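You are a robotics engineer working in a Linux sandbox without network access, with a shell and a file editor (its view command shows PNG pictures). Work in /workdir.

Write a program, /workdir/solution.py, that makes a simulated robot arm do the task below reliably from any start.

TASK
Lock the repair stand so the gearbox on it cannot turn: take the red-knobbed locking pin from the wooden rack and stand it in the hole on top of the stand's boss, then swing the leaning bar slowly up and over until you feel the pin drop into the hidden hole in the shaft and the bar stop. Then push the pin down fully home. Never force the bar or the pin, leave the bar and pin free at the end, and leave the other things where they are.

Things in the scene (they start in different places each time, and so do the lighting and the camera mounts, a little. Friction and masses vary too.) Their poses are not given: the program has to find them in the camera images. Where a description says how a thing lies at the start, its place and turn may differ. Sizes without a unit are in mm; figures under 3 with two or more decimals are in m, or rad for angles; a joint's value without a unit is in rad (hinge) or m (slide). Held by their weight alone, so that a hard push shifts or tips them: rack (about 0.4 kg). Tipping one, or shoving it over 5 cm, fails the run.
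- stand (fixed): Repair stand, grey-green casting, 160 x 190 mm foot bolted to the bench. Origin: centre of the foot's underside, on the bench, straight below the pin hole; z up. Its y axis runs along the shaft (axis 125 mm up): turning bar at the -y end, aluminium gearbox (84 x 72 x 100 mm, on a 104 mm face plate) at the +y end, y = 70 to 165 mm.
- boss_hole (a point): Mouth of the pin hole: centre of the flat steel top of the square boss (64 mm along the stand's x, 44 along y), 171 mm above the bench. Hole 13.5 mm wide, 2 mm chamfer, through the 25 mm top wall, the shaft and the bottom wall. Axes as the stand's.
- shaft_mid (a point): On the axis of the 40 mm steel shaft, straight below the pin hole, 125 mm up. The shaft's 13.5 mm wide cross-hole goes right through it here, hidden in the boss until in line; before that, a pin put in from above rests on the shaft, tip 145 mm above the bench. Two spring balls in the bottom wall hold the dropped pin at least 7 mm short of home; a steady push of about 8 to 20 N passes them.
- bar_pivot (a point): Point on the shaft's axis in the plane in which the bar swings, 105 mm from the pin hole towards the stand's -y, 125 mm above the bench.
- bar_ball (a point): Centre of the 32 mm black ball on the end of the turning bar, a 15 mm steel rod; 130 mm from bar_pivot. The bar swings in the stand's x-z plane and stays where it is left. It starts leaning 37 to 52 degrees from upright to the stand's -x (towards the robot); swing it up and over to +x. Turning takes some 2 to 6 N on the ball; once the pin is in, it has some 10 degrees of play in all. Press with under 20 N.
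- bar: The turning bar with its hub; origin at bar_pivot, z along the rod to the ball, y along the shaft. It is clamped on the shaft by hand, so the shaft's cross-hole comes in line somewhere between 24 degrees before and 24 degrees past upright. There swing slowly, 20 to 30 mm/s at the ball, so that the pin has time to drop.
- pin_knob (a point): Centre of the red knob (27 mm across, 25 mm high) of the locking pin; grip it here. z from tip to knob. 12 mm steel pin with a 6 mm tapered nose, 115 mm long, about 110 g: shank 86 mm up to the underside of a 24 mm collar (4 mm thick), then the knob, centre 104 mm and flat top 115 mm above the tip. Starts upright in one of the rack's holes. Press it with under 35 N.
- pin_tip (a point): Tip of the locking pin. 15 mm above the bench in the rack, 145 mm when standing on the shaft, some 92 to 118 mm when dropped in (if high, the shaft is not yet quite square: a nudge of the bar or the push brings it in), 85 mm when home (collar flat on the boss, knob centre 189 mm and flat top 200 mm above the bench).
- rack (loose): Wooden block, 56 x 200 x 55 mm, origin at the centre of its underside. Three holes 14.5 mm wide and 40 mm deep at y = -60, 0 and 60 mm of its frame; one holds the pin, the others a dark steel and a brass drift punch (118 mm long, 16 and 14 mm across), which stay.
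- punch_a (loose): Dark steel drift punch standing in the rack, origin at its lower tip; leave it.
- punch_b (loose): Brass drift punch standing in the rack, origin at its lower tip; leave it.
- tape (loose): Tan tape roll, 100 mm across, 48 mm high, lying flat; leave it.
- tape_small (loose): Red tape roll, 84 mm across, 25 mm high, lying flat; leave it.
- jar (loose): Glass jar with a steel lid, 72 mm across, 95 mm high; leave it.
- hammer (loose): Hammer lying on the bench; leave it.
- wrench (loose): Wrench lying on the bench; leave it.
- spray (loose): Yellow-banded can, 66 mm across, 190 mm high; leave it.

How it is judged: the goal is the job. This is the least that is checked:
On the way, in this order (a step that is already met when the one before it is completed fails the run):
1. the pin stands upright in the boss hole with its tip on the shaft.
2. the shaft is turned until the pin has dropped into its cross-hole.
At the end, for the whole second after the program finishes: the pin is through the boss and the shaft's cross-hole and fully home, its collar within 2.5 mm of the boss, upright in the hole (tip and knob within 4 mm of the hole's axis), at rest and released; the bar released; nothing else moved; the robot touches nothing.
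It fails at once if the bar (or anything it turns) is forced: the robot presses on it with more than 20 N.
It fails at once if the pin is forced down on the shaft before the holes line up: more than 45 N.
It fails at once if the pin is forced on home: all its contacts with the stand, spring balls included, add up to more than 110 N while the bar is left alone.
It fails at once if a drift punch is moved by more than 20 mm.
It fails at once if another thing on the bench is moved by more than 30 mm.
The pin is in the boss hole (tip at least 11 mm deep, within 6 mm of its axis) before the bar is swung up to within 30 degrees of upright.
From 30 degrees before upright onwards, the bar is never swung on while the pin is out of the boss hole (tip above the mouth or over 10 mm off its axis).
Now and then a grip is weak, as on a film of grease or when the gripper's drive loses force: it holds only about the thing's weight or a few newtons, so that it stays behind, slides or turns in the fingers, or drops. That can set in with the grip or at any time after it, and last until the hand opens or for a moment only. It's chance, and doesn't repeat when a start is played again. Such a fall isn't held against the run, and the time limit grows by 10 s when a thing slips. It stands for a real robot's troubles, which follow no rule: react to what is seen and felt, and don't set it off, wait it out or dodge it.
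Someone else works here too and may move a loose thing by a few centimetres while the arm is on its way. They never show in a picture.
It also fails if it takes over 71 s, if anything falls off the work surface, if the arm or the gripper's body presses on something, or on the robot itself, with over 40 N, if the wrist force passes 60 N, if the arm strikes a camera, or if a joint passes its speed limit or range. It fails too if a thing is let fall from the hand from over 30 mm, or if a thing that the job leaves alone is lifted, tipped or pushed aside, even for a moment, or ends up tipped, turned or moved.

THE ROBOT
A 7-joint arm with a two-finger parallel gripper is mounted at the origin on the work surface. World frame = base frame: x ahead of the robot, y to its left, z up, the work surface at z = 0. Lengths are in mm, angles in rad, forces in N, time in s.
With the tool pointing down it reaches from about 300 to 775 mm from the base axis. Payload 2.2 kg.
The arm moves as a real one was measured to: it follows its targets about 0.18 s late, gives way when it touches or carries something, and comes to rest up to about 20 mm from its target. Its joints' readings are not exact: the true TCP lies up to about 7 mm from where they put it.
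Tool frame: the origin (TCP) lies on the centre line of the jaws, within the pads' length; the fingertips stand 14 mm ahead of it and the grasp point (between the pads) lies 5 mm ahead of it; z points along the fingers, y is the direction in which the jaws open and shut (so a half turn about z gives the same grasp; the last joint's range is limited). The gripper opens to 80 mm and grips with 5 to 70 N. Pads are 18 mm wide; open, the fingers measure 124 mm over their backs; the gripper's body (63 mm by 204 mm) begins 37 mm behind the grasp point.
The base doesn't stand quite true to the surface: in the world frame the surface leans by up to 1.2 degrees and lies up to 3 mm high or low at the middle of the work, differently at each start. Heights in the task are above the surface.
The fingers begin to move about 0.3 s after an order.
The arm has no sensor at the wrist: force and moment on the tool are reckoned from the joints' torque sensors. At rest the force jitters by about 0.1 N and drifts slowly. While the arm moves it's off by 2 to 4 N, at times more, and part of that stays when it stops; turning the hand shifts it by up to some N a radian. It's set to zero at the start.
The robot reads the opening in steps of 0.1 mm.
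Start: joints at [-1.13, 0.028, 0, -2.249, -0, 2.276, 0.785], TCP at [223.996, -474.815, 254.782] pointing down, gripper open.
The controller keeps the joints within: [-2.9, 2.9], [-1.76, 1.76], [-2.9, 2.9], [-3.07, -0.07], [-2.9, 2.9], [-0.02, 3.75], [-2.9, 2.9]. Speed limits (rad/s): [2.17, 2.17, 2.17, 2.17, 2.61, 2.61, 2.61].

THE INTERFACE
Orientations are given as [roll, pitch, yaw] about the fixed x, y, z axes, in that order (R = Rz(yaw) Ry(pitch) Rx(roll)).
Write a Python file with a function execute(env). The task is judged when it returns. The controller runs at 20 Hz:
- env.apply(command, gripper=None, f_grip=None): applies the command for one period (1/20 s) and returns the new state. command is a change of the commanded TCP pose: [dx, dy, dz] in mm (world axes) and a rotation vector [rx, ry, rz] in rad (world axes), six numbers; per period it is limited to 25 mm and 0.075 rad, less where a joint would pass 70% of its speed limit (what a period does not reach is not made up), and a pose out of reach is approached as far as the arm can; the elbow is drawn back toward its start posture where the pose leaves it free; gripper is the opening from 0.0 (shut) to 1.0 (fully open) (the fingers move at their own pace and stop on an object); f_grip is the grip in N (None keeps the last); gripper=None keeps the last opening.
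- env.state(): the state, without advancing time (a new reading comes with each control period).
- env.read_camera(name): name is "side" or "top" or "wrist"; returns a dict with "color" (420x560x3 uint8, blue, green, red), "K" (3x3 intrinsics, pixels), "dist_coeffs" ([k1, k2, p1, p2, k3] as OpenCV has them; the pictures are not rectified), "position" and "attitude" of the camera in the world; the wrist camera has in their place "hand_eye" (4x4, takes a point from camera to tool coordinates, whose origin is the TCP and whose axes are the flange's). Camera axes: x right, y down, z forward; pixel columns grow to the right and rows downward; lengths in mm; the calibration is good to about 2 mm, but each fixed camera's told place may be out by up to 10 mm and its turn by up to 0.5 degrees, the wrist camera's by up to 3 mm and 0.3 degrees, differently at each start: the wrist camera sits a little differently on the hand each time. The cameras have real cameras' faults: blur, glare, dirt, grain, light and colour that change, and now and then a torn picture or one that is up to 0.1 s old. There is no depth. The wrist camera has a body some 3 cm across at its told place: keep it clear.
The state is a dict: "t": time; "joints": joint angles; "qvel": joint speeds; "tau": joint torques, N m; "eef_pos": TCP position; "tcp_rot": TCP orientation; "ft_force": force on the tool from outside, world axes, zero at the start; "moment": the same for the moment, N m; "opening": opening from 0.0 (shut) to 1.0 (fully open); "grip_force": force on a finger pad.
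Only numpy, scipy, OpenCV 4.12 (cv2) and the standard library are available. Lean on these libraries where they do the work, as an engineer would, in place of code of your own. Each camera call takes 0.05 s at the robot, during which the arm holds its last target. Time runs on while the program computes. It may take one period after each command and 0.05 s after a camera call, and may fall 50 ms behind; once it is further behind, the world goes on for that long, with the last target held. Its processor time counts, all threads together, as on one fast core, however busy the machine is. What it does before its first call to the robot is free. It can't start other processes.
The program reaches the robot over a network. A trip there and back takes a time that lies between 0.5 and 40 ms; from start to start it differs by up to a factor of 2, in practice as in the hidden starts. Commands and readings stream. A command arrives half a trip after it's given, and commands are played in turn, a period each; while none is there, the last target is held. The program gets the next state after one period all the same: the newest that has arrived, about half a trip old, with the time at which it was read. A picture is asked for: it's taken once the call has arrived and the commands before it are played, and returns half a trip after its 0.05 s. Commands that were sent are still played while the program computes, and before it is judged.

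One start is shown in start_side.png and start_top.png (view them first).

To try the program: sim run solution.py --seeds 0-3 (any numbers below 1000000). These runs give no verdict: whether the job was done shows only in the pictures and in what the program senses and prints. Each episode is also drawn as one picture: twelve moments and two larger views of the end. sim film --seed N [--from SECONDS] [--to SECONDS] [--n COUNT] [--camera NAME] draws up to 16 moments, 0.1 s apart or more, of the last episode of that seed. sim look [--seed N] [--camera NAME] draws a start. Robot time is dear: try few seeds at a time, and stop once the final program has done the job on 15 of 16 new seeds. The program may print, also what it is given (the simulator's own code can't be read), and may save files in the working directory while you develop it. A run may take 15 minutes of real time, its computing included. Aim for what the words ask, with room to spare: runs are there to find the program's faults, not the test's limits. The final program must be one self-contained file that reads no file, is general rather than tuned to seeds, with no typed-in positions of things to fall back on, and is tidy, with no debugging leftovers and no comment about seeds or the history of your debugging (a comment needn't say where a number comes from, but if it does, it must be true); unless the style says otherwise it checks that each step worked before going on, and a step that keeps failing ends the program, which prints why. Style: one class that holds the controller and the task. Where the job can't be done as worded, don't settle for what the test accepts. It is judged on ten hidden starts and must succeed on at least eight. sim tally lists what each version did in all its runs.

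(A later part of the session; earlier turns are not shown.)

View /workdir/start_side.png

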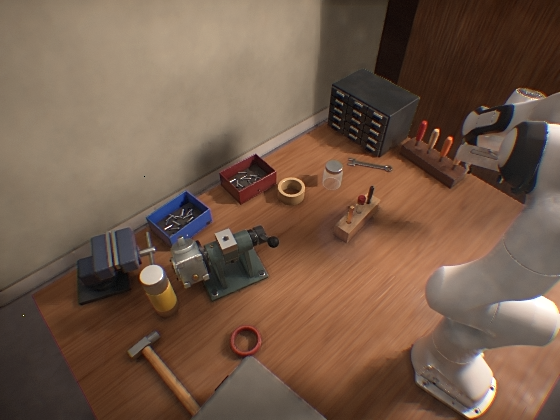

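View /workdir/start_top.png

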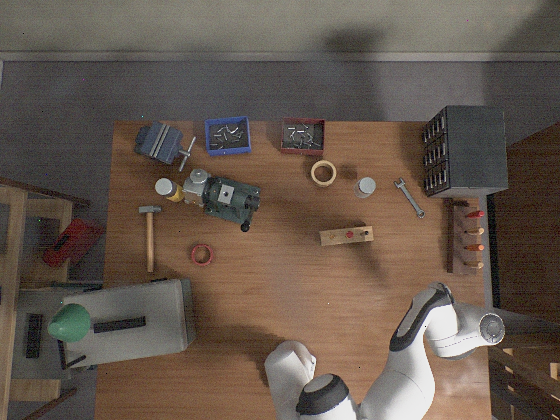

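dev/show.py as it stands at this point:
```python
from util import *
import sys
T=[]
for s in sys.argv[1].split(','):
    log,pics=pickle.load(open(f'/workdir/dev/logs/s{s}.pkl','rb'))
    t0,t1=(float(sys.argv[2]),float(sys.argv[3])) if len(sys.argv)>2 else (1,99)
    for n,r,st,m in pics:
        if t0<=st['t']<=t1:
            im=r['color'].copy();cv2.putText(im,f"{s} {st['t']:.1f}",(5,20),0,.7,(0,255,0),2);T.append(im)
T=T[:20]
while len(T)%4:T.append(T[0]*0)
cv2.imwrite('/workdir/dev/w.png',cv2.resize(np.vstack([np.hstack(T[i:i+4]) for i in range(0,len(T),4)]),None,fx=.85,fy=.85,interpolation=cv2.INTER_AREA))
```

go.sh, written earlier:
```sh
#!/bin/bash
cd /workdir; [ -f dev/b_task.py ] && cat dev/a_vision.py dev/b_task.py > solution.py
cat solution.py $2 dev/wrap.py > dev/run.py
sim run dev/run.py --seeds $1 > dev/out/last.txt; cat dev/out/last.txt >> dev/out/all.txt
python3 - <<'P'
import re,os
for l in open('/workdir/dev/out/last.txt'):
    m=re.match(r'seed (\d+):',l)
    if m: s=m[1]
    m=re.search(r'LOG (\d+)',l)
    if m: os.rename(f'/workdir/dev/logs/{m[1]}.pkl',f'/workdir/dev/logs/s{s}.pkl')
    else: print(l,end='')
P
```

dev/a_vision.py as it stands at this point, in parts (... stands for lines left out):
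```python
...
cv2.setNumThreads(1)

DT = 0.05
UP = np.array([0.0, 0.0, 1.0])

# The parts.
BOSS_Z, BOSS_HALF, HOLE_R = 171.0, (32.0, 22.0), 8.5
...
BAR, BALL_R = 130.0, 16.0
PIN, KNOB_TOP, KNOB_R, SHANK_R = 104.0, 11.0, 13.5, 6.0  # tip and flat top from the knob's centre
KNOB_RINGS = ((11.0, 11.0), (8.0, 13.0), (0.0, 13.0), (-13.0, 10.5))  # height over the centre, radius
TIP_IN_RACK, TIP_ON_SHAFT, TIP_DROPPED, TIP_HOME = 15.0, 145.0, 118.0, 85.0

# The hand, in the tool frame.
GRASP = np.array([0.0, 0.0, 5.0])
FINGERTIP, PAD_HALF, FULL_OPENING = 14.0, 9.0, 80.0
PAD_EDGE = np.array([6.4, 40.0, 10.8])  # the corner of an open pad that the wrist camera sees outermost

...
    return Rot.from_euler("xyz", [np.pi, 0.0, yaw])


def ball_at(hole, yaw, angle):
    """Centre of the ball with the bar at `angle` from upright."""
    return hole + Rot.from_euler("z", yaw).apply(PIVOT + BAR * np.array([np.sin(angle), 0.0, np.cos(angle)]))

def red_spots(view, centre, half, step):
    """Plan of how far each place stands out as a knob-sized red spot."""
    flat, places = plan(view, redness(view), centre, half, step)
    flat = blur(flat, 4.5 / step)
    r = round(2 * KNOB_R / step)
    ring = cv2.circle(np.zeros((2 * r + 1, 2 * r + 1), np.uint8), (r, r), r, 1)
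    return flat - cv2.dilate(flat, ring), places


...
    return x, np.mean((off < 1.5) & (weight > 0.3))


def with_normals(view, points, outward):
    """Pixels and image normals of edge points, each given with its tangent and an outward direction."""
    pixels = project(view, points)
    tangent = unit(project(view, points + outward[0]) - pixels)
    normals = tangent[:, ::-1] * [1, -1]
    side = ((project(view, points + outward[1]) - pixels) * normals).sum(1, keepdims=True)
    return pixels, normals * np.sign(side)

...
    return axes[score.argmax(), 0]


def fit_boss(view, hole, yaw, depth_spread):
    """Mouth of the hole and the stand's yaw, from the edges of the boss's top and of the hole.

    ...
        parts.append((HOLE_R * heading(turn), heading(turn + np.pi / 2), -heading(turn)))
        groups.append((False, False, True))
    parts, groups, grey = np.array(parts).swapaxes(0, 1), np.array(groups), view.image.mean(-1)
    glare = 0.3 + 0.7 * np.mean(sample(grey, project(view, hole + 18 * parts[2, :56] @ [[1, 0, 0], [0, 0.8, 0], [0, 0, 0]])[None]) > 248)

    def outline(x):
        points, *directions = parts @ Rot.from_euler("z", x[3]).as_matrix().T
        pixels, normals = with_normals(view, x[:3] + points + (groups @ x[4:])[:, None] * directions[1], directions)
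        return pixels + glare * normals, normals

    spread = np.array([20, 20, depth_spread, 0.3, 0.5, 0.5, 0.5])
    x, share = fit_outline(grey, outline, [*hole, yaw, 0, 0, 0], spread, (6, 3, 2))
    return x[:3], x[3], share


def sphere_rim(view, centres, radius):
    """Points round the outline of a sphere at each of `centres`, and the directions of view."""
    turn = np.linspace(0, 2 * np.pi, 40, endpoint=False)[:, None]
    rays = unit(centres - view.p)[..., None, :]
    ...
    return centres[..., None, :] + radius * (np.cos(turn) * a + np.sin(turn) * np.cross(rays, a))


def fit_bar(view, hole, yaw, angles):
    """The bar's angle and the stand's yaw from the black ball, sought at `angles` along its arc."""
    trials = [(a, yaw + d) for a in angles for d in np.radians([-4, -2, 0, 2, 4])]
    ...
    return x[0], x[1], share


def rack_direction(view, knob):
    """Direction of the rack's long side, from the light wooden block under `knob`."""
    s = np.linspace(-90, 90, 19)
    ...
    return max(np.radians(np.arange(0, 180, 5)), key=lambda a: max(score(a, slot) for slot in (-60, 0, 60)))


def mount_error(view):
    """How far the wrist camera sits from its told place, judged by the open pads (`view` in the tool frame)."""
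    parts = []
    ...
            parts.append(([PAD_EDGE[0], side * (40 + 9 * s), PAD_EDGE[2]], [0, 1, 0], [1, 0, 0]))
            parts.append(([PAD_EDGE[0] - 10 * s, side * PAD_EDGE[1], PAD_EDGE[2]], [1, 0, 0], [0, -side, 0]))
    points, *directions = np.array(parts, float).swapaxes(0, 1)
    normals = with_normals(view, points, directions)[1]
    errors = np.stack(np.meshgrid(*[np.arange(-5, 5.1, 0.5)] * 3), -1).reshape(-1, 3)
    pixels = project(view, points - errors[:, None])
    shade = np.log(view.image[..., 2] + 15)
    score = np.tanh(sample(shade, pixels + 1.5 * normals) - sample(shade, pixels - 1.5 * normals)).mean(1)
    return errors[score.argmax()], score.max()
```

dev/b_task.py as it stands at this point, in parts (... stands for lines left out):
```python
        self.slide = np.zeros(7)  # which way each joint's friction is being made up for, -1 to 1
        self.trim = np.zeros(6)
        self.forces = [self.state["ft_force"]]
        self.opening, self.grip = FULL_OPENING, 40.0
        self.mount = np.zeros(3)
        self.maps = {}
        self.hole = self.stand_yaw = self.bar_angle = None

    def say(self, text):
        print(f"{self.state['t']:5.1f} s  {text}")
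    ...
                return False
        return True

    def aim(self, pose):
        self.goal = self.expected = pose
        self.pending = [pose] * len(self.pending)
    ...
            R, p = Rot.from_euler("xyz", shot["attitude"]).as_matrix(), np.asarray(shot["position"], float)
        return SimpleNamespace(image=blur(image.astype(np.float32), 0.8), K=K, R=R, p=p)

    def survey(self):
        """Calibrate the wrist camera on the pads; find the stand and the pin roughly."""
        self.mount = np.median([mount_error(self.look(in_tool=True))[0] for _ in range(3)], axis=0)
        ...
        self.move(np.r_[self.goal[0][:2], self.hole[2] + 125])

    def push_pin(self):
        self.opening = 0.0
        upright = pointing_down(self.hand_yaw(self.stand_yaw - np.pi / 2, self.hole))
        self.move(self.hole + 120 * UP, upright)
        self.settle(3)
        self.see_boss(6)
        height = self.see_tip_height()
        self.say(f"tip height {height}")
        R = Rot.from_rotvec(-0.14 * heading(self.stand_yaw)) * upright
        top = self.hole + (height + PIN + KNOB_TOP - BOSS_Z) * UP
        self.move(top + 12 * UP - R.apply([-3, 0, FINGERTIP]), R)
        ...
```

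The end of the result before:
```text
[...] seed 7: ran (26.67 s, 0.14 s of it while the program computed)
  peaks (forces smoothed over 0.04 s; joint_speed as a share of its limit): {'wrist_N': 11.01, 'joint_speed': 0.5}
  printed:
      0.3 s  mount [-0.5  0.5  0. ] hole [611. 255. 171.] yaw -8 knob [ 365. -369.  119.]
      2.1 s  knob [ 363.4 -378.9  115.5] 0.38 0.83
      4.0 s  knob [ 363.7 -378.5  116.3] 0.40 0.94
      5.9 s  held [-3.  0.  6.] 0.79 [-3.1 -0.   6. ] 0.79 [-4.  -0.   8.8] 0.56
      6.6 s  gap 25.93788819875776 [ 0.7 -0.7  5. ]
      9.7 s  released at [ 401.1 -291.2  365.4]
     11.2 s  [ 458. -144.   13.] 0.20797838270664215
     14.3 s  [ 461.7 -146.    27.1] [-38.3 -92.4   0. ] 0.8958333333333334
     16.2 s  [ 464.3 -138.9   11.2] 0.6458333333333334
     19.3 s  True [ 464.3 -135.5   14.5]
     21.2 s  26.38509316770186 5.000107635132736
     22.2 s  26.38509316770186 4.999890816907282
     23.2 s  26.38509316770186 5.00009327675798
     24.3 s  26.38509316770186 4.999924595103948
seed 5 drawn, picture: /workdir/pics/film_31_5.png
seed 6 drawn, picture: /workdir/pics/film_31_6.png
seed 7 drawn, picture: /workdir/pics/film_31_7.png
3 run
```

```bash
cd /workdir/dev; python3 show.py 5,6,7 11 60
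```

View /workdir/dev/w.png

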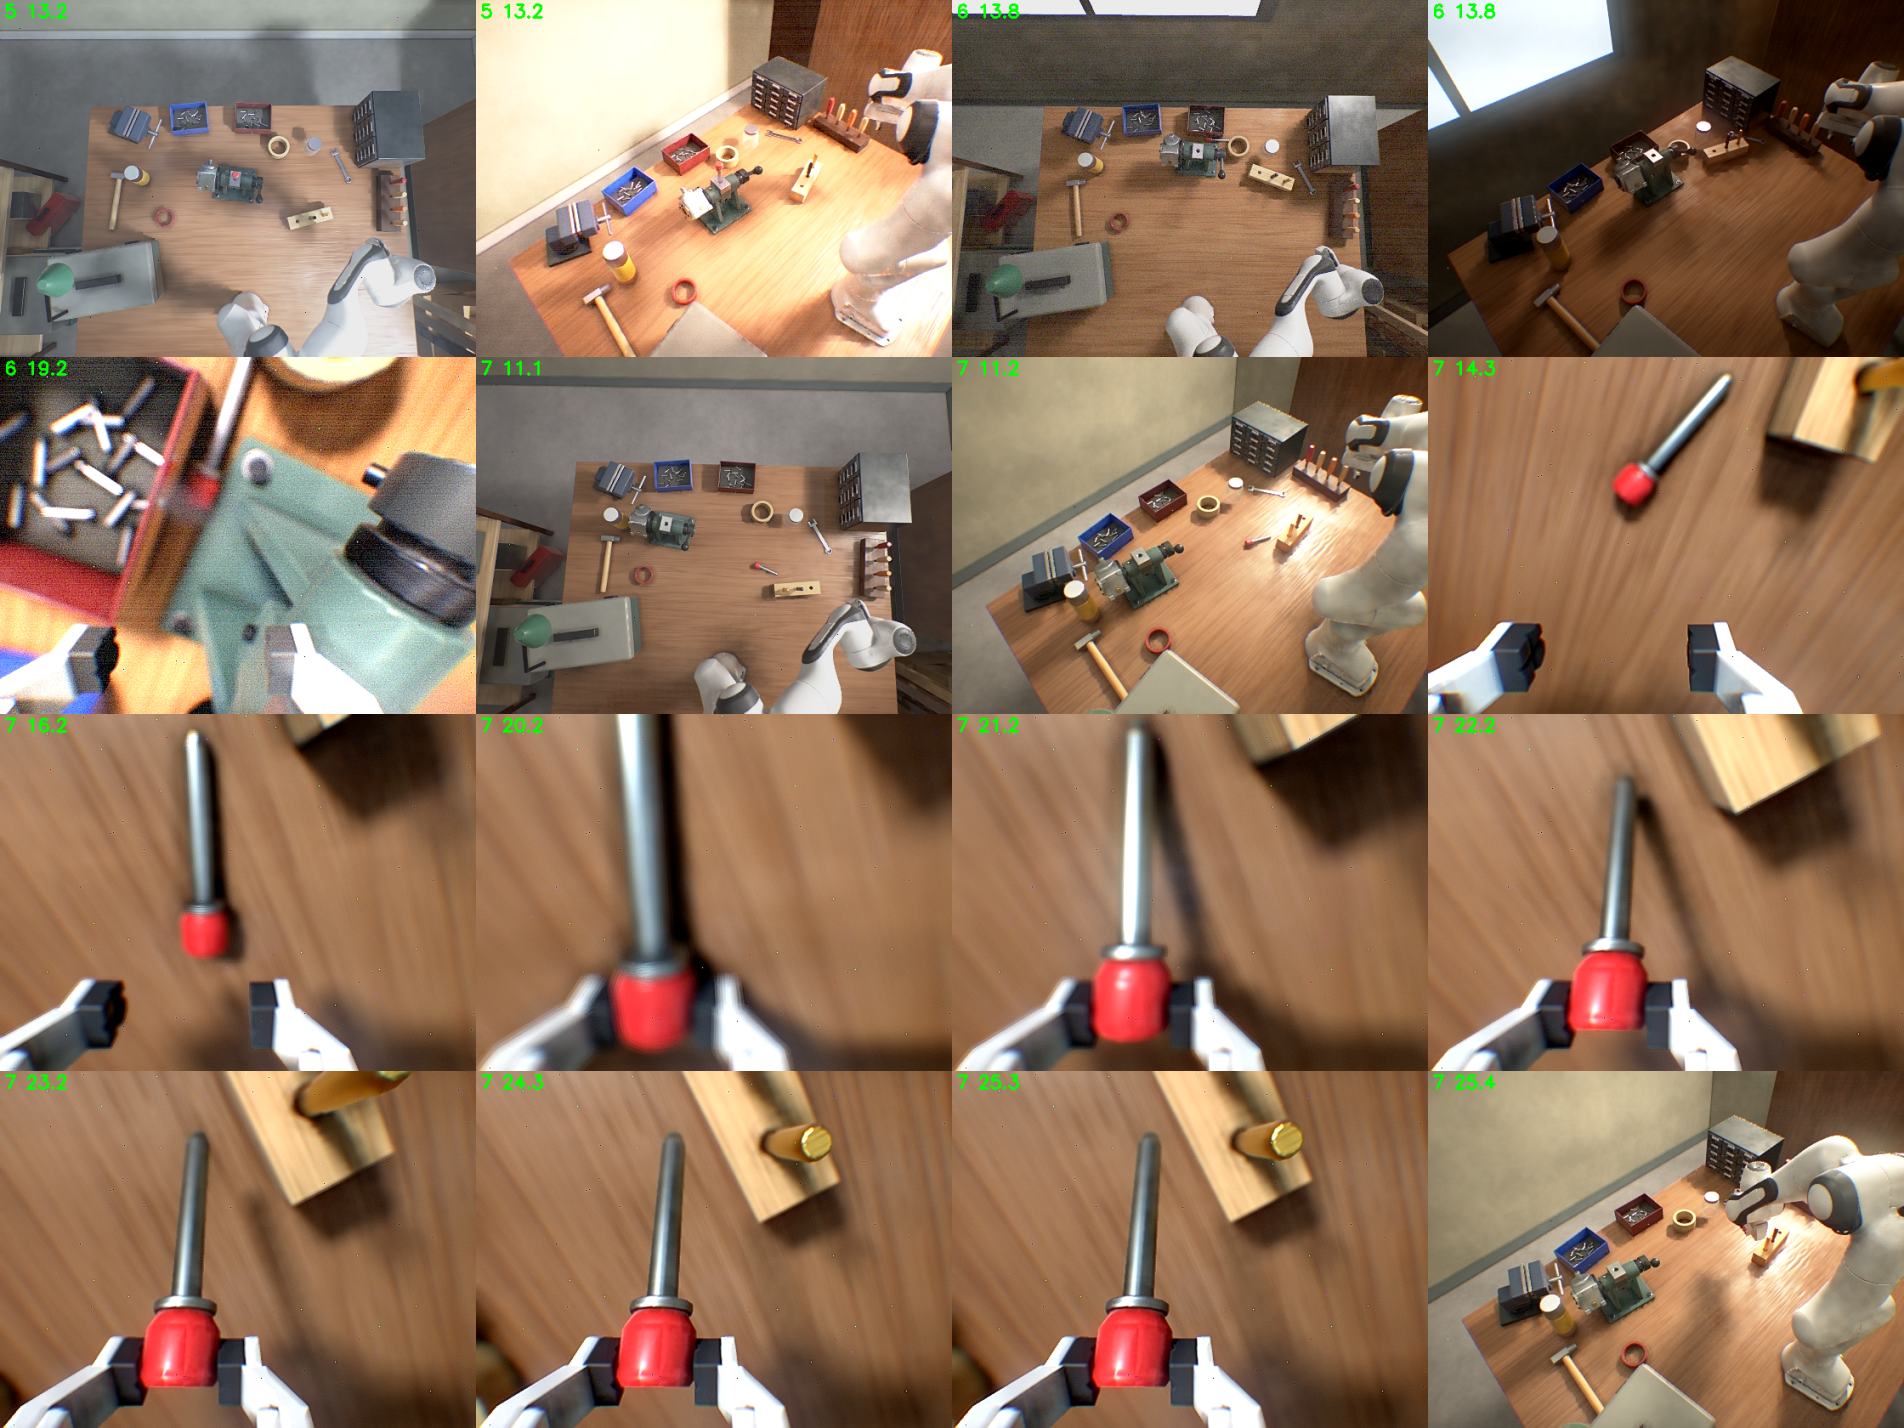

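```bash
cd /workdir/dev; python3 - <<'E'
s=open('a_vision.py').read()
s=s.replace('''    glare = 0.3 + 0.7 * np.mean(sample(grey, project(view, hole + 18 * parts[2, :56] @ [[1, 0, 0], [0, 0.8, 0], [0, 0, 0]])[None]) > 248)
''','''    burnt_out = np.mean(sample(grey, project(view, hole + 16 * parts[2])[None]) > 248)
    glare = 0.2 + 1.6 * burnt_out  # pixels by which the bright top bleeds outward
''')
a=s.index("def rack_direction");b=s.index("def mount_error")
s=s[:a]+'''def find_rack(view, knob):
    """Direction of the rack's long side, and how far along it the rack's middle lies from `knob`."""
    s = np.linspace(-0.9, 0.9, 19)
    half = np.r_[RACK_HALF, 1]
    edge = half * ([(x, y, 0) for x in s for y in (-1, 1)] + [(x, y, 0) for x in (-1, 1) for y in s[::3]])
    out = np.sign(edge) * (np.abs(edge) == half)
    shade = np.log(view.image[..., 1] + 15)

    def score(trial):
        turn = Rot.from_euler("z", trial[0])
        inner, outer = (project(view, np.r_[knob[:2], RACK_Z] + turn.apply(edge + (trial[1], 0, 0) + d * out))
                        for d in (-6, 6))
        return np.tanh(5 * (sample(shade, inner[None]) - sample(shade, outer[None]))).mean()

    return max(((angle, slot) for angle in np.radians(np.arange(0, 180, 5)) for slot in (-60, 0, 60)), key=score)


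'''+s[b:]
s=s.replace("TIP_IN_RACK,","RACK_HALF, RACK_Z = (100.0, 28.0), 55.0\nTIP_IN_RACK,",1)
s=s.replace("FINGERTIP, PAD_HALF, FULL_OPENING = 14.0, 9.0, 80.0","FINGERTIP, BODY_HALF = 14.0, (32.0, 102.0)\nFULL_OPENING, CLEAR_OPENING = 80.0, 56.0\nFIRM_GRIP, LIGHT_GRIP = 40.0, 5.0")
s=s.replace("UP = np.array([0.0, 0.0, 1.0])","UP = np.array([0.0, 0.0, 1.0])\nCARRY_Z = 365.0  # TCP height at which a hanging pin clears the bar")
s=s.replace('''def with_normals(view, points, outward):
    """Pixels and image normals of edge points, each given with its tangent and an outward direction."""
    pixels = project(view, points)
    tangent = unit(project(view, points + outward[0]) - pixels)
    normals = tangent[:, ::-1] * [1, -1]
    side = ((project(view, points + outward[1])''','''def with_normals(view, points, tangents, outward):
    """Pixels and image normals of edge points, each given with its tangent and an outward direction."""
    pixels = project(view, points)
    normals = unit(project(view, points + tangents) - pixels)[:, ::-1] * [1, -1]
    side = ((project(view, points + outward)''')
s=s.replace('''        points, *directions = parts @ Rot.from_euler("z", x[3]).as_matrix().T
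        pixels, normals = with_normals(view, x[:3] + points + (groups @ x[4:])[:, None] * directions[1], directions)''','''        points, tangents, outward = parts @ Rot.from_euler("z", x[3]).as_matrix().T
        pixels, normals = with_normals(view, x[:3] + points + (groups @ x[4:])[:, None] * outward, tangents, outward)''')
s=s.replace("with_normals(view, points, directions)[1]","with_normals(view, points, *directions)[1]")
s=s.replace("outline of a sphere at each of `centres`, and the directions of view.","outline of a sphere at each of `centres`.")
open('a_vision.py','w').write(s)

s=open('b_task.py').read()
s=s.replace("FULL_OPENING, 40.0","FULL_OPENING, FIRM_GRIP")
s=s.replace("        self.hole = self.stand_yaw = self.bar_angle = None\n","        self.park = self.goal  # out of the fixed cameras' way\n        self.first_top = self.knob = self.rack = self.hole = self.stand_yaw = self.bar_angle = None\n")
s=s.replace('''    def aim(self''','''    def approach(self, p, R=None, speed=220.0):
        """Move like `move`, but draw back and give up if the hand meets something."""
        rest, trim, start = self.force(4), self.trim.copy(), self.goal
        if self.move(p, R, speed, lambda: np.linalg.norm(self.force(3) - rest) > 11):
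            return True
        self.say("the hand met something on its way")
        self.relax(trim)
        self.move(*start)
        return False

    def rise(self, z):
        self.move(np.r_[self.goal[0][:2], max(z, self.goal[0][2])])

    def aim(self''')
s=s[:s.index("    def survey")]+'''    def agreed(self, measure, tolerance):
        """The mean of the first two results of `measure()` that agree, or None; a picture may be torn or stale."""
        results = []
        for _ in range(5):
            result = measure()
            if result is None:
                continue
            for other in results:
                if np.all(np.abs(result - other) < tolerance):
                    return (result + other) / 2
            results.append(result)
        return None

    def survey(self):
        """Calibrate the wrist camera on the pads; find the stand, the pin and the rack roughly."""
        self.mount = np.median([mount_error(self.look(in_tool=True)) for _ in range(3)], axis=0)
        top, side = self.steady_look("top"), self.steady_look("side")
        centre, yaws = WORK_CENTRE + BOSS_Z * UP, np.radians(np.arange(-48, 49, 8))
        scores, places = boss_match(top, centre, WORK_HALF, 3.0, yaws)
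        backing = cv2.dilate(boss_match(side, centre, WORK_HALF, 3.0, yaws)[0].max(0), np.ones((11, 11)))
        _, g, r = cv2.split(plan(top, top.image, centre, WORK_HALF, 3.0)[0])
        casting = blur((g - r) / (g + r + 20), 12)
        best = peak((scores + 0.5 * backing + 0.6 * casting / np.ptp(casting)) * in_reach(places))
        self.hole, self.stand_yaw = places[best[1:]], yaws[best[0]]

        centre = WORK_CENTRE + (TIP_IN_RACK + PIN) * UP
        spots, places = red_spots(top, centre, WORK_HALF, 3.0)
        backing = cv2.dilate(red_spots(side, centre, WORK_HALF, 3.0)[0], np.ones((13, 13)))
        self.knob = places[peak(spots.clip(0) * (backing.clip(0) + 0.01) * in_reach(places))]
        self.rack, self.first_top = find_rack(top, self.knob), top
        self.say(f"boss near {self.hole[:2].round()}, pin near {self.knob[:2].round()}")

    def steady_look(self, name):
        """The median of three pictures from a fixed camera."""
        views = [self.look(name) for _ in range(3)]
        views[0].image = np.median([view.image for view in views], axis=0)
        return views[0]

    def see_knob(self, guess, half, axis=UP):
        """The knob's centre as the wrist camera sees it within `half` of `guess`, or None."""
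        def measure():
            view = self.look()
            spots, places = red_spots(view, guess, (half, half), 2.0)
            knob = places[peak(spots)]
            for _ in range(2):
                knob, share = fit_knob(view, knob, np.array([20.0, 20.0, 4.0]), axis)
            self.say(f"knob {knob} {spots.max():.2f} {share:.2f}")  #DBG
            return knob if spots.max() > 0.03 and share > 0.45 and abs(knob[2] - guess[2]) < 25 else None

        return self.agreed(measure, (2.5, 2.5, 6))

    def see_held_knob(self):
        """Centre of the knob between the pads, in the tool frame, or None."""
        def measure():
            view = self.look(in_tool=True)
            fits = [fit_knob(view, GRASP + dz * UP, np.array([3.0, 1.0, 3.0]), -UP, (14, 5, 2)) for dz in (0, -6, 7)]
            knob, share = max(fits, key=lambda fit: fit[1])
            self.say(f"held {knob} {share:.2f} {red_contrast(view, knob[None])[0]:.2f}")  #DBG
            return knob if share > 0.4 and red_contrast(view, knob[None])[0] > 0.03 else None

        return self.agreed(measure, 3.0)

    def see_boss(self):
        """Measure the hole and the stand's yaw with the wrist camera."""
        def measure():
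            view = self.look()
            yaws = self.stand_yaw + np.radians(np.arange(-12, 13, 4))
            scores, places = boss_match(view, self.hole, (75, 75), 1.5, yaws)
            best = peak(scores)
            hole, yaw, share = fit_boss(view, places[best[1:]], yaws[best[0]])
            self.say(f"boss {hole} {np.degrees(yaw):.1f} {scores.max():.2f} {share:.2f}")  #DBG
            return np.r_[hole, yaw] if share > 0.45 and scores.max() > 0.35 else None

        seen = self.agreed(measure, (2, 2, 5, 0.04))
        if seen is None:
            raise RuntimeError("the boss cannot be made out")
        self.hole, self.stand_yaw = seen[:3], seen[3]

    def see_tip_height(self):
        """Height over the bench of the tip of the pin in the boss, judged by its knob; None if it is not there."""
        heights = np.arange(TIP_HOME - 6, TIP_ON_SHAFT + 16, 2.0)
        centres = self.hole + (heights[:, None] + PIN - BOSS_Z) * UP

        def measure():
            view = self.look()
            contrast = red_contrast(view, centres)
            knob, share = fit_knob(view, centres[contrast.argmax()], np.array([3.0, 3.0, 20.0]), UP, (14, 5, 2))
            self.say(f"in boss {knob - self.hole} {heights[contrast.argmax()]} {share:.2f} {contrast.max():.2f}")  #DBG
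            if share < 0.35 or contrast.max() < 0.03 or np.linalg.norm((knob - self.hole)[:2]) > 14:
                return None
            return (heights[contrast.argmax()] + knob[2] - self.hole[2] + BOSS_Z - PIN) / 2

        return self.agreed(measure, 6.0)

    def see_bar(self):
        """Measure the bar's starting angle, and with it the stand's yaw."""
        def measure():
            *pose, share = fit_bar(self.look(), self.hole, self.stand_yaw, np.radians(np.arange(-58, -30, 1.5)))
            self.say(f"bar {np.degrees(pose)} {share:.2f}")  #DBG
            return np.array(pose) if share > 0.45 else None

        seen = self.agreed(measure, 0.03)
        if seen is None:
            raise RuntimeError("the bar's ball cannot be made out")
        self.bar_angle, self.stand_yaw = seen

    # ------------------------------------------------------------ fetching the pin

    def dropped(self):
        return self.gap < 20

    def at_stand(self):
        """The hand's attitude over the stand: jaws along its x, camera toward the bar's end."""
        return pointing_down(self.hand_yaw(self.stand_yaw - np.pi / 2, self.hole))

    def take_from_rack(self):
        """Draw the pin out of the rack by its knob; False if it is no longer there."""
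        across = self.rack[0] - np.pi
        yaw = np.clip(self.stand_yaw - np.pi / 2, across - 0.45, across + 0.45)
        self.opening = CLEAR_OPENING
        self.move(self.knob + 110 * UP, pointing_down(self.hand_yaw(yaw, self.knob)))
        self.settle(4)
        for _ in range(8):
            seen = self.see_knob(self.knob, 80)
            if seen is None:
                return False
            self.knob, over = seen, seen + 45 * UP
            if np.linalg.norm(self.p - over) < 8 and self.grasp_knob() and self.draw_out():
                return True
            self.move(over)
            self.settle()
        raise RuntimeError("the pin cannot be drawn out of the rack")

    def grasp_knob(self):
        if not self.approach(self.knob + GRASP, speed=60):
            return False
        self.settle(1.0)
        knob = self.see_held_knob()
        if knob is None or np.any(np.abs(knob - GRASP)[:2] > (8, 5)):
            self.say("the knob is not between the pads")
            self.rise(self.knob[2] + 45)
            return False
        self.set_gap(0.0)
        return True

    def draw_out(self):
        """Lift the gripped pin clear of the rack; if the grip fails, leave the pin in its hole."""
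        start = self.goal[0]
        if not self.move(start + 55 * UP, speed=50,
                         stop=lambda: self.dropped() or self.state["grip_force"] < 0.5 * FIRM_GRIP):
            self.say("the grip is weak")
            self.wait(0.2)
            self.lower(self.goal[0][2] - start[2], 30)
            if self.dropped() or self.p[2] < start[2] + 15:
                self.set_gap(CLEAR_OPENING)
                return False
        self.move(np.r_[start[:2], CARRY_Z], stop=self.dropped)
        return True

    def hand_fits(self, knob, R):
        """Whether the hand, down at the bench over `knob`, stays clear of the stand and the rack."""
        outline = [(x, y, 0) for x in np.linspace(-1, 1, 5) * BODY_HALF[0] for y in np.linspace(-1, 1, 15) * BODY_HALF[1]]
        points = knob + R.apply(outline + [(90, 18, 0), (60, 0, 0), (-50, 0, 0)])
        boxes = ((self.hole, self.stand_yaw, (0, 22), (58, 145)),  # casting and gearbox
                 (self.hole, self.stand_yaw, (-60, PIVOT[1]), (60, BALL_R)),  # bar
                 (self.knob, self.rack[0], (self.rack[1], 0), RACK_HALF))
        return not any((np.abs(Rot.from_euler("z", -yaw).apply(points - origin)[:, :2] - middle) < np.add(half, 5))
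                       .all(1).any() for origin, yaw, middle, half in boxes)

    def find_fallen_pin(self):
        """The knob's place and the direction of the tip, with the hand high above them."""
        self.opening = CLEAR_OPENING
        self.rise(300)
        self.move(np.r_[self.park[0][:2], 300], self.park[1], speed=280)
        centre = WORK_CENTRE + KNOB_R * UP
        spots, places = red_spots(self.steady_look("top"), centre, WORK_HALF, 3.0)
        before = cv2.dilate(red_spots(self.first_top, centre, WORK_HALF, 3.0)[0].clip(0), np.ones((5, 5)))
        fresh = (spots - 1.5 * before) * in_reach(places)
        if fresh.max() < 0.03:
            raise RuntimeError("the pin fell, and it is out of sight or out of reach")
        knob = places[peak(fresh)]
        self.move(np.r_[knob[:2], 290], pointing_down(np.arctan2(knob[1], knob[0]) - 0.3), speed=280)
        self.settle(4)
        view = self.look()
        spots, places = red_spots(view, knob, (50, 50), 2.0)
        return places[peak(spots)], lying_direction(view, places[peak(spots)])

    def take_from_bench(self):
        """Pick up the fallen pin and let it swing into line with the fingers; False if that went wrong."""
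        knob, to_tip = self.find_fallen_pin()
        self.say(f"the pin lies at {knob[:2].round()}")
        bearing = np.arctan2(knob[1], knob[0])
        yaws = (np.arctan2(to_tip[1], to_tip[0]) + np.array([0, 0.25, -0.25, 0.5, -0.5]) - bearing + 1.9) % np.pi
        fitting = [R for R in map(pointing_down, yaws + bearing - 1.9) if self.hand_fits(knob, R)]
        if not fitting:
            raise RuntimeError("the pin fell where the hand has no room to pick it up")
        R, self.opening = fitting[0], 48.0
        self.move(np.r_[knob[:2], 260], R)
        if not self.approach(knob + 65 * UP, speed=130):
            raise RuntimeError("something is in the way of the fallen pin")
        self.settle(3)
        knob = self.see_knob(knob, 30, unit(0.08 * UP - to_tip))
        if knob is None:
            return False
        to_tip = lying_direction(self.look(), knob)
        if not self.approach(knob + 22 * UP - 3 * to_tip):
            raise RuntimeError("something is in the way of the fallen pin")
        self.settle()
        self.lower(35)
        self.move(self.goal[0] + 3 * UP)
        self.grip = LIGHT_GRIP
        self.set_gap(0.0)
        # Lightly held, the pin swings down until friction stops it, about half way; the hand then tilts to match.
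        side = np.sign(R.apply([1, 0, 0]) @ to_tip)
        tilted = pointing_down(bearing - np.pi / 2) * Rot.from_euler("y", side * 0.85)
        held = (self.move(self.goal[0] + 50 * UP + 15 * to_tip, speed=70, stop=self.dropped)
                and self.move(np.r_[self.goal[0][:2], 300], stop=self.dropped)
                and self.move(450 * heading(bearing) + CARRY_Z * UP, pointing_down(bearing - 1.0), stop=self.dropped)
                and self.move(self.goal[0], tilted, stop=self.dropped))
        self.wait(0.4)
        self.grip = FIRM_GRIP
        self.wait(0.4)
        return held and not self.dropped()

    # ------------------------------------------------------------ standing the pin in the boss

    def carry(self):
        """Bring the pin over the boss, with pictures of it against changing backgrounds; None if it was lost."""
        views = []

        def watch():
            if len(self.forces) % 9 == 0:
                views.append(self.look(in_tool=True))
            return self.dropped()

        self.move(np.r_[self.hole[:2], CARRY_Z], self.at_stand(), stop=watch)
        views.append(self.look(in_tool=True))
        return None if self.dropped() else views

    def stand_pin(self, most_turn):
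        """Lower the held pin into the boss until it stands on the shaft, and let go; ends early if it is lost."""
        views = self.carry()
        if views is None or not self.move(self.hole + (55 + PIN) * UP + GRASP, stop=self.dropped):
            return
        self.settle(3)
        self.see_boss()
        knob = self.see_held_knob()
        if knob is None:
            knob = GRASP
        axis = shank_direction(views, knob, most_turn)
        tip = knob + PIN * axis
        self.say(f"tip {tip} from {len(views)}")  #DBG
        R = self.at_stand() * Rot.from_euler("y", -np.arctan2(axis[0], axis[2]))
        for offset in ((0, 0), (5, 0), (-5, 0), (0, 5), (0, -5), (9, 0), (-9, 0)):
            if not self.move(self.hole + 14 * UP - R.apply(tip) + self.at_stand().apply([*offset, 0]), R,
                             stop=self.dropped):
                return
            self.settle(1.0, 0.8)
            met = self.lower(52, 28)
            depth = (self.hole - self.p - self.R.apply(tip))[2]
            self.say(f"met {met} depth {depth:.1f} at {self.p}")  #DBG
            if self.dropped():
                return
            now = self.see_held_knob()
            slid = 0.0 if now is None or abs(now[2] - knob[2]) < 6 else now[2] - knob[2]
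            if depth + slid > 14:
                if met and not slid and abs(depth - (BOSS_Z - TIP_ON_SHAFT)) < 9:
                    self.hole[2] += BOSS_Z - TIP_ON_SHAFT - depth  # the touch tells the height best
                self.set_gap(CLEAR_OPENING)
                return
            self.say("the tip missed the hole")
            knob, tip = knob + slid * axis, tip + slid * axis
            self.move(self.goal[0] + (depth + slid + 14) * UP)
        raise RuntimeError("the pin does not go into the hole")

    def inspect(self):
        """Go to where the wrist camera sees the boss, the pin and the ball."""
        self.rise(self.hole[2] + 115)
        self.move(self.hole + Rot.from_euler("z", self.stand_yaw).apply([0, -45, 140]), self.at_stand())
        self.settle(3)

    def place_pin(self):
        """Get the pin to stand on the shaft, fetching it again whenever it is lost on the way."""
        in_rack = True
        for _ in range(4):
            if in_rack and self.take_from_rack():
                self.stand_pin(most_turn=12)
            elif self.take_from_bench():
                self.stand_pin(most_turn=40)
            lost, self.opening = self.dropped(), CLEAR_OPENING
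            in_rack = np.linalg.norm((self.p - self.knob)[:2]) < 20
            if lost:
                self.say("the pin slipped out of the hand")
                self.wait(0.5)
            if np.linalg.norm((self.p - self.hole)[:2]) < 90:
                self.inspect()
                if lost:
                    self.see_boss()
                height = self.see_tip_height()
                if height is not None:
                    self.say(f"the pin stands in the boss, tip about {height:.0f} mm above the bench")
                    return
        raise RuntimeError("the pin keeps getting lost")

    # ------------------------------------------------------------ swinging the bar

    def swing_pose(self, angle, side):
        """Hand pose with the ball at `angle` between the open jaws, against the pad on `side` (0: neither)."""
        ball = ball_at(self.hole, self.stand_yaw, angle)
        yaw = self.hand_yaw(self.stand_yaw - np.pi / 2, ball_at(self.hole, self.stand_yaw, -0.6))
        # The hand leans back to face the rising ball, and to keep the elbow bent far out.
        leans = np.array([0.0, -0.5 * angle, (np.linalg.norm(ball[:2]) - 715) / FLANGE_TO_TCP])
        lean = 0.05 * np.logaddexp.reduce(leans / 0.05)
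        R = Rot.from_rotvec(-lean * heading(self.stand_yaw + np.pi / 2)) * pointing_down(yaw)
        return ball - R.apply([0, side * (CLEAR_OPENING / 2 - BALL_R), 3.0]), R

    def swing(self, end):
        """Push the ball along its arc with one pad toward the angle `end`; True if the bar stopped on the way."""
        angle, way = self.bar_angle, np.sign(end - self.bar_angle)
        self.opening = CLEAR_OPENING
        p, R = self.swing_pose(angle, 0)
        self.move(p + R.apply([0, 0, -45]), R)
        if not self.approach(p):
            raise RuntimeError("the jaws do not pass over the bar's ball")
        self.settle(2)
        self.look()  #DBG
        rest, trim = self.force(4), self.trim.copy()
        self.move(*self.swing_pose(angle, way))
        history, stopped = [], False
        while way * (end - angle) > 0 and not stopped:
            angle += way * (45 if angle < np.radians(-31) else 24) * DT / BAR
            self.step(*self.swing_pose(angle, way))
            ahead = way * Rot.from_euler("z", self.stand_yaw).apply([np.cos(angle), 0, -np.sin(angle)])
            force = self.force(3) - rest
            history.append((-force @ ahead, (self.expected[0] - self.p) @ ahead))
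            load, lag = history[-1] - np.median(history[-36:-6], axis=0) if len(history) > 20 else (0, 0)
            stopped = (load > 3.5 and lag > 2.5) or np.linalg.norm(force) > 13
        self.say(f"stop at {np.degrees(angle):.1f} load {load:.1f} lag {lag:.1f} {np.array(history[-1])} max {np.max(np.array(history[:-12] or history), 0)}")  #DBG
        self.bar_angle = angle + (self.p - self.goal[0]) @ ahead * way / BAR if stopped else angle
        self.relax(trim)
        self.move(self.p + self.R.apply([0, way * 10, 0]))
        self.rise(self.hole[2] + 125)
        return stopped

    def line_up_holes(self):
        """Swing the bar until it stops and the pin is seen to have dropped; returns the tip's height and the way."""
        end = np.radians(34)
        for _ in range(4):
            stopped = self.swing(end)
            self.opening = 0.0
            self.move(self.hole + 120 * UP, self.at_stand())
            self.settle(3)
            height = self.see_tip_height()
            if height is None:
                raise RuntimeError("the pin is no longer seen in the boss")
            if height < (TIP_ON_SHAFT + TIP_DROPPED) / 2:
                self.say(f"the pin dropped with the bar at {np.degrees(self.bar_angle):.0f} degrees")
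                return height, np.sign(end)
            self.say("the pin has not dropped yet")
            if not stopped:
                end = -end
        raise RuntimeError("the pin does not drop into the shaft")

    # ------------------------------------------------------------ pushing the pin home

    def push(self, height, most):
        """Press on the knob with the shut fingers, with up to `most`; returns the tip's height, by touch."""
        self.opening = 0.0
        R = Rot.from_rotvec(-0.14 * heading(self.stand_yaw)) * self.at_stand()  # the camera leans away from the bar
        finger = np.array([-3.0, 0.0, FINGERTIP + 0.8])
        to_top = PIN + KNOB_TOP - BOSS_Z
        self.move(self.hole + 120 * UP, self.at_stand()) if np.linalg.norm((self.p - self.hole)[:2]) > 10 else None
        if not self.approach(self.hole + (height + to_top + 14) * UP - R.apply(finger), R):
            raise RuntimeError("the fingers cannot get onto the knob")
        self.settle(1.0, 0.8)
        rest, trim = self.force(4), self.trim.copy()
        if not self.lower(height + 14 - TIP_HOME + 10):
            raise RuntimeError("the knob is not under the fingers")
        place = self.goal[0]
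        for press in np.arange(4, 45, 0.6):
            self.aim((np.r_[place[:2], self.p[2]], R))
            self.step(*self.goal, press)
            if (self.force(3) - rest)[2] > most:
                break
        height = (self.p + self.R.apply(finger) - self.hole)[2] - to_top
        self.say(f"pressed {press:.1f} travel {place[2] - self.p[2]:.1f} {self.p} height {height:.1f}")  #DBG
        self.relax(trim)
        self.rise(self.hole[2] + 120)
        return height

    def run(self):
        self.survey()
        self.place_pin()
        self.see_bar()
        height, way = self.line_up_holes()
        height = self.push(height, 25)
        if height > TIP_HOME + 4:
            self.say("the pin is short of home; easing the bar back to the middle of its play")
            self.swing(self.bar_angle - way * np.radians(5))
            height = self.push(height, 30)
        if height > TIP_HOME + 4:
            raise RuntimeError(f"the pin seems to stay {height - TIP_HOME:.0f} mm short of home")
        self.settle(3)
        self.look()  #DBG
        self.say("the pin is home")


def execute(env):
    try:
        StandLocker(env).run()
    except RuntimeError as error:
        print(f"stopped: {error}")
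'''
s=s.replace('''        self.move(self.hole + 120 * UP, self.at_stand()) if np.linalg.norm((self.p - self.hole)[:2]) > 10 else None
''','')
s=s.replace('''            self.swing(self.bar_angle - way * np.radians(5))
''','''            self.swing(self.bar_angle - way * np.radians(5))
            self.over_pin()
''').replace('''            self.opening = 0.0
            self.move(self.hole + 120 * UP, self.at_stand())
            self.settle(3)
''','''            self.over_pin()
''').replace('''    def line_up_holes''','''    def over_pin(self):
        self.opening = 0.0
        self.move(self.hole + 120 * UP, self.at_stand())
        self.settle(3)

    def line_up_holes''').replace('''        self.opening = 0.0
        R = Rot.from_rotvec(-0.14''','''        R = Rot.from_rotvec(-0.14''')
open('b_task.py','w').write(s)

s=open('a_vision.py').read()
s=s.replace("CARRY_Z =","WORK_CENTRE, WORK_HALF = np.array([470.0, 0.0, 0.0]), (360.0, 700.0)  # the bench in front of the arm\nCARRY_Z =",1)
s=s.replace('''def ball_at''','''def in_reach(places):
    radius = np.linalg.norm(places[..., :2], axis=-1)
    return (radius > 280) & (radius < 790)


def ball_at''')
s=s.replace('''def fit_bar''','''def red_contrast(view, centres):
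    """How much redder than its surroundings a knob at each of `centres` would be."""
    red = redness(view)
    inner, outer = (sample(red, project(view, sphere_rim(view, centres, r))).mean(1) for r in (8, 19))
    return inner - outer


def fit_bar''')
s=s.replace("return errors[score.argmax()], score.max()","return errors[score.argmax()]")
s=s.replace("def fit_boss(view, hole, yaw, depth_spread)","def fit_boss(view, hole, yaw)").replace("[20, 20, depth_spread, 0.3","[20, 20, 8, 0.3")
s=s.replace("flat, places = plan(view, redness(view), centre, half, step)","flat, places = plan(view, redness(view), centre + 3 * UP, half, step)").replace("return flat - cv2.dilate(flat, ring), places","return flat - cv2.dilate(flat, ring), places - 3 * UP")
open('a_vision.py','w').write(s)
E
./go.sh 2-7
```

```text
seed 2: ran (39.53 s, 0.15 s of it while the program computed)
  peaks (forces smoothed over 0.04 s; joint_speed as a share of its limit): {'wrist_N': 26.04, 'joint_speed': 0.68}
  printed:
      0.5 s  boss near [620. 177.], pin near [ 527. -291.]
      3.3 s  knob [ 519.9 -303.4  123.6] 0.34 0.94
      3.4 s  knob [ 519.8 -303.1  122.8] 0.34 0.94
      5.2 s  knob [ 520.  -301.4  119.6] 0.35 0.85
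      5.3 s  knob [ 519.9 -301.8  120.1] 0.36 0.83
      7.0 s  held [-2.  -1.   6.7] 0.88 0.42
      7.1 s  held [-2.  -1.   6.6] 0.90 0.43
     13.9 s  boss [613.2 172.4 174.6] -14.0 0.89 0.96
     14.0 s  boss [613.2 172.1 175.1] -14.0 0.89 0.96
     14.0 s  held [-0.1 -0.5  5.5] 0.75 0.36
     14.1 s  held [-0.4 -0.5  5.6] 0.73 0.37
     14.1 s  tip [ -1.2  -0.5 109.5] from 6
     17.4 s  met True depth 22.2 at [612.5 172.5 262.2]
     17.4 s  held [ 0.3 -0.4  4.6] 0.83 0.41
     17.5 s  held [-0.1 -0.5  5. ] 0.83 0.42
     20.0 s  in boss [-1.5 -3.2 78.8] 139.0 0.85 0.40
     20.0 s  in boss [-1.5 -3.3 79. ] 141.0 0.88 0.39
     20.0 s  the pin stands in the boss, tip about 143 mm above the bench
     20.1 s  bar [-48.2 -14. ] 0.85
     20.1 s  bar [-48.2 -14. ] 0.85
     28.8 s  stop at 20.4 load 3.8 lag 5.6 [5.3 4.9] max [3.2 1.2]
     31.9 s  in boss [-0.3 -3.3 33.4] 89.0 0.88 0.35
     31.9 s  in boss [-0.5 -3.6 33.6] 89.0 0.81 0.36
     31.9 s  the pin dropped with the bar at 16 degrees
     36.6 s  pressed 26.2 travel 10.4 [613.2 169.5 219.3] height 81.6
     38.2 s  the pin is home
seed 3: ran (41.28 s, 0.09 s of it while the program computed)
  peaks (forces smoothed over 0.04 s; joint_speed as a share of its limit): {'wrist_N': 26.08, 'joint_speed': 0.46}
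  printed:
      0.5 s  boss near [602. 126.], pin near [ 539. -456.]
      2.9 s  knob [ 537.9 -458.4  120.6] 0.44 0.90
      2.9 s  knob [ 537.7 -458.6  120.5] 0.44 0.88
      4.4 s  knob [ 538.4 -457.3  119.9] 0.46 0.85
      4.5 s  knob [ 538.5 -457.4  120.2] 0.46 0.88
      6.1 s  held [-2.  -1.2  6.3] 0.81 0.54
      6.2 s  held [-2.1 -1.2  6.5] 0.73 0.55
     13.6 s  boss [606.6 129.  175.5] 3.0 0.86 0.93
     13.6 s  boss [606.5 128.7 176.2] 3.0 0.87 0.91
     13.7 s  held [0.2 0.3 4.9] 0.75 0.54
     13.7 s  held [0.4 0.4 4.7] 0.79 0.54
     13.7 s  tip [ -1.5  -2.4 108.7] from 7
     16.0 s  met True depth -1.0 at [604.8 126.5 285.6]
     16.1 s  held [1.6 0.3 3.1] 0.73 0.55
     16.1 s  held [1.6 0.3 3.1] 0.69 0.55
     16.1 s  the tip missed the hole
     18.5 s  met True depth -0.9 at [604.3 124.2 285.5]
     18.6 s  held [1.7 0.4 3.1] 0.73 0.55
     18.6 s  held [1.6 0.3 3. ] 0.65 0.55
     18.6 s  the tip missed the hole
     22.1 s  met True depth 25.5 at [604.4 132.8 259.1]
     22.1 s  held [1.8 0.4 2.8] 0.75 0.57
     22.2 s  held [1.8 0.4 2.9] 0.79 0.57
     24.9 s  in boss [-1.9 -1.9 79. ] 143.0 0.88 0.56
     25.0 s  in boss [-1.8 -1.7 78.8] 143.0 0.88 0.56
     25.0 s  the pin stands in the boss, tip about 144 mm above the bench
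     25.0 s  bar [-39.7   1.6] 0.88
     25.1 s  bar [-39.7   1.6] 0.88
     31.7 s  stop at 5.7 load 4.2 lag 3.8 [4.8 3.8] max [2.2 6.2]
     33.9 s  in boss [-0.5 -0.1 31.8] 93.0 0.77 0.53
     34.0 s  in boss [-0.9 -1.  34.4] 95.0 0.77 0.54
     34.0 s  the pin dropped with the bar at 2 degrees
     38.4 s  pressed 23.8 travel 10.8 [606.5 126.3 216.7] height 81.3
     40.0 s  the pin is home
seed 4: ran (35.83 s, 0.1 s of it while the program computed)
  peaks (forces smoothed over 0.04 s; joint_speed as a share of its limit): {'wrist_N': 26.69, 'joint_speed': 0.5}
  printed:
      0.5 s  boss near [599.  48.], pin near [ 500. -327.]
      3.2 s  knob [ 512.2 -334.9  130.8] 0.34 0.96
      3.3 s  knob [ 512.1 -334.9  131.3] 0.34 1.00
      5.1 s  knob [ 512.7 -334.2  130.1] 0.41 0.90
      5.2 s  knob [ 512.6 -334.4  130.2] 0.41 0.88
      6.6 s  held [-3.1 -0.   6.8] 0.79 0.51
      6.6 s  held [-2.2  0.1  5.9] 0.85 0.52
     12.9 s  boss [609.7  44.5 174.8] -14.2 0.90 0.91
     13.0 s  boss [609.6  44.4 174.7] -14.2 0.90 0.91
     13.0 s  held [ 1.1 -0.2  2.9] 0.77 0.47
     13.1 s  held [ 1.1 -0.2  2.8] 0.81 0.48
     13.1 s  tip [  0.2   0.7 106.8] from 5
     16.1 s  met True depth 19.5 at [610.2  44.5 262.1]
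     16.2 s  held [ 1.1 -0.1  2.7] 0.77 0.48
     16.2 s  held [ 1.  -0.1  2.9] 0.73 0.50
     18.7 s  in boss [-0.5 -2.2 77. ] 139.0 0.88 0.42
     18.8 s  in boss [-0.4 -2.2 76.9] 139.0 0.85 0.43
     18.8 s  the pin stands in the boss, tip about 141 mm above the bench
     18.8 s  bar [-47.9 -14.4] 0.85
     18.9 s  bar [-48.  -14.4] 0.85
     25.6 s  stop at 3.2 load 3.6 lag 4.4 [3.2 4.3] max [1.6 5.9]
     27.9 s  in boss [-1.1 -3.3 33.9] 105.0 0.88 0.38
     27.9 s  in boss [-1.3 -3.5 34.8] 105.0 0.81 0.41
     27.9 s  the pin dropped with the bar at -1 degrees
     32.7 s  pressed 23.8 travel 10.1 [609.4  42.8 220.3] height 80.0
     34.5 s  the pin is home
seed 5: ran (35.13 s, 0.17 s of it while the program computed)
  peaks (forces smoothed over 0.04 s; joint_speed as a share of its limit): {'wrist_N': 28.61, 'joint_speed': 0.47}
  printed:
      0.5 s  boss near [560.  45.], pin near [ 380. -228.]
      2.3 s  knob [ 384.4 -235.6  117. ] 0.31 0.69
      2.3 s  knob [ 383.8 -237.1  120.5] 0.32 0.92
      4.2 s  knob [ 385.2 -234.8  118.7] 0.43 0.81
      4.2 s  knob [ 385.1 -234.6  118.2] 0.43 0.85
      6.2 s  held [-3.2  0.9  6.2] 0.73 0.53
      6.2 s  held [-2.9  0.6  6.4] 0.77 0.51
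     12.3 s  boss [565.5  40.3 176. ] -7.7 0.86 0.96
     12.3 s  boss [565.6  40.5 175.5] -7.3 0.85 0.96
     12.4 s  held [-0.6  0.3  4.7] 0.92 0.56
     12.4 s  held [-0.6  0.3  4.7] 0.90 0.57
     12.4 s  tip [ -3.3   0.3 108.7] from 4
     15.8 s  met True depth 25.6 at [566.   40.3 258.8]
     15.8 s  held [-1.1  0.1  5.5] 0.79 0.58
     15.9 s  held [-1.2  0.1  5.6] 0.83 0.59
     18.4 s  in boss [-0.1 -1.1 76.3] 139.0 0.69 0.66
     18.5 s  in boss [-0.  -1.3 76.6] 139.0 0.67 0.67
     18.5 s  the pin stands in the boss, tip about 141 mm above the bench
     18.5 s  bar [-38.7  -8. ] 0.82
     18.6 s  bar [-38.8  -8.1] 0.80
     24.9 s  stop at 5.1 load 3.6 lag 5.7 [5.2 5.8] max [3.3 5.8]
     27.2 s  in boss [ 0.6 -0.2 30.9] 93.0 0.81 0.58
     27.3 s  in boss [ 0.5 -0.2 31.8] 109.0 0.73 0.58
     27.4 s  in boss [ 0.6  0.3 30.7] 109.0 0.83 0.58
     27.4 s  the pin dropped with the bar at 1 degrees
     32.1 s  pressed 25.0 travel 10.5 [564.6  39.4 216.7] height 81.5
     33.8 s  the pin is home
seed 6: ran (37.4 s, 0.12 s of it while the program computed)
  peaks (forces smoothed over 0.04 s; joint_speed as a share of its limit): {'wrist_N': 24.56, 'joint_speed': 0.56}
  printed:
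      0.5 s  boss near [695.  -3.], pin near [ 623. -288.]
      3.6 s  knob [ 625.6 -289.6  126.3] 0.24 0.88
      3.6 s  knob [ 625.4 -289.8  126.2] 0.22 0.92
      5.1 s  knob [ 626.  -287.8  125.4] 0.29 0.90
      5.2 s  knob [ 705.1 -209.6  128.5] 0.26 0.50
      5.2 s  knob [ 625.8 -288.2  125.6] 0.28 0.90
      6.9 s  held [-1.5  0.1  6.5] 0.79 0.39
      7.0 s  held [-2.7  0.   7.6] 0.81 0.37
     12.7 s  boss [701.1  -4.7 171.5] -4.6 0.81 0.93
     12.8 s  boss [701.2  -3.8 169.8] -4.8 0.84 0.90
     12.8 s  held [ 0.8 -0.3  4.1] 0.85 0.32
     12.9 s  held [ 0.6 -0.3  4.4] 0.83 0.31
     12.9 s  tip [  0.7   1.5 108.3] from 4
     15.8 s  met True depth 18.0 at [702.4  -4.6 260.9]
     15.9 s  held [-2.4 -0.1  7.7] 0.73 0.31
     15.9 s  held [ 0.9 -0.1  3.7] 0.69 0.34
     16.0 s  held [ 0.8 -0.2  4. ] 0.65 0.30
     19.0 s  in boss [ 0.9  0.5 74.2] 139.0 0.83 0.37
     19.0 s  in boss [ 0.8  0.6 74.3] 139.0 0.81 0.33
     19.0 s  the pin stands in the boss, tip about 140 mm above the bench
     19.1 s  bar [-54.5  -4.1] 0.85
     19.1 s  bar [-54.5  -4. ] 0.85
     27.7 s  stop at 15.3 load 4.8 lag 4.2 [7.3 3.6] max [5.6 6.4]
     30.0 s  in boss [-0.  -1.7 29. ] 89.0 0.90 0.27
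     30.0 s  in boss [-0.3 -2.1 29.5] 89.0 0.85 0.26
     30.0 s  the pin dropped with the bar at 12 degrees
     34.3 s  pressed 22.6 travel 10.5 [699.9  -6.6 218.9] height 81.2
     36.1 s  the pin is home
seed 7: ran (70.19 s, 0.17 s of it while the program computed)
  peaks (forces smoothed over 0.04 s; joint_speed as a share of its limit): {'wrist_N': 10.23, 'joint_speed': 0.7}
  printed:
      0.5 s  boss near [611. 255.], pin near [ 365. -372.]
      2.2 s  knob [ 363.  -379.2  116. ] 0.38 0.83
      2.3 s  knob [ 363.1 -379.3  116.3] 0.39 0.83
      3.9 s  knob [ 364.1 -378.2  116. ] 0.41 0.90
      4.0 s  knob [ 363.9 -378.5  116.4] 0.41 0.94
      5.8 s  held [-2.5 -0.1  6.5] 0.92 0.48
      5.9 s  held [-2.6 -0.2  6.6] 0.98 0.49
     13.6 s  boss [616.4 253.6 182.2] -9.1 0.87 0.90
     13.6 s  boss [616.3 253.5 182. ] -9.1 0.87 0.90
     13.7 s  held [ 1.5 -0.   2.8] 0.67 0.45
     13.8 s  held [ 1.5 -0.1  2.8] 0.69 0.45
     13.8 s  tip [ -1.2   0.9 106.8] from 8
     17.0 s  met True depth 23.5 at [617.  255.2 265.3]
     17.1 s  held [ 1.2 -0.3  3.6] 0.69 0.50
     17.1 s  held [ 1.  -0.2  3.9] 0.67 0.51
     19.6 s  in boss [-5.8 -2.2 77. ] 141.0 0.81 0.38
     19.7 s  in boss [-5.9 -2.3 77. ] 141.0 0.83 0.35
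     19.7 s  the pin stands in the boss, tip about 143 mm above the bench
     19.7 s  bar [-43.5  -9.6] 0.82
     19.8 s  bar [-43.6  -9.6] 0.82
     29.5 s  stop at 34.4 load -1.0 lag 0.2 [-1.6  1. ] max [4.  0.9]
     32.7 s  in boss [-6.4  1.7 73.2] 143.0 0.46 0.10
     32.7 s  in boss [-6.2  2.1 72.2] 143.0 0.48 0.10
     32.7 s  the pin has not dropped yet
     42.0 s  stop at -34.2 load -0.4 lag 0.3 [0.7 2. ] max [2.5 2.2]
     45.2 s  in boss [ 1.6 -5.8 80.3] 141.0 0.83 0.53
     45.2 s  in boss [ 1.9 -6.3 81. ] 143.0 0.79 0.49
     45.2 s  the pin has not dropped yet
     54.5 s  stop at 34.3 load 0.4 lag 0.3 [0.4 0.8] max [1.5 0.9]
     57.0 s  in boss [ 1.5 -7.7 84.2] 143.0 0.81 0.50
     57.0 s  in boss [ 1.6 -7.5 83.9] 143.0 0.75 0.50
     57.0 s  the pin has not dropped yet
     65.6 s  stop at -34.3 load -0.2 lag 0.6 [1.6 1. ] max [2.8 1.3]
     68.8 s  in boss [ 1.6 -7.4 82.5] 141.0 0.81 0.51
     68.8 s  in boss [ 2.  -7.2 82.4] 143.0 0.67 0.49
     68.8 s  the pin has not dropped yet
    stopped: the pin does not drop into the shaft
seed 2 drawn, picture: /workdir/pics/film_37_2.png
seed 3 drawn, picture: /workdir/pics/film_37_3.png
seed 4 drawn, picture: /workdir/pics/film_37_4.png
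seed 5 drawn, picture: /workdir/pics/film_37_5.png
seed 6 drawn, picture: /workdir/pics/film_37_6.png
seed 7 drawn, picture: /workdir/pics/film_37_7.png
6 run
```

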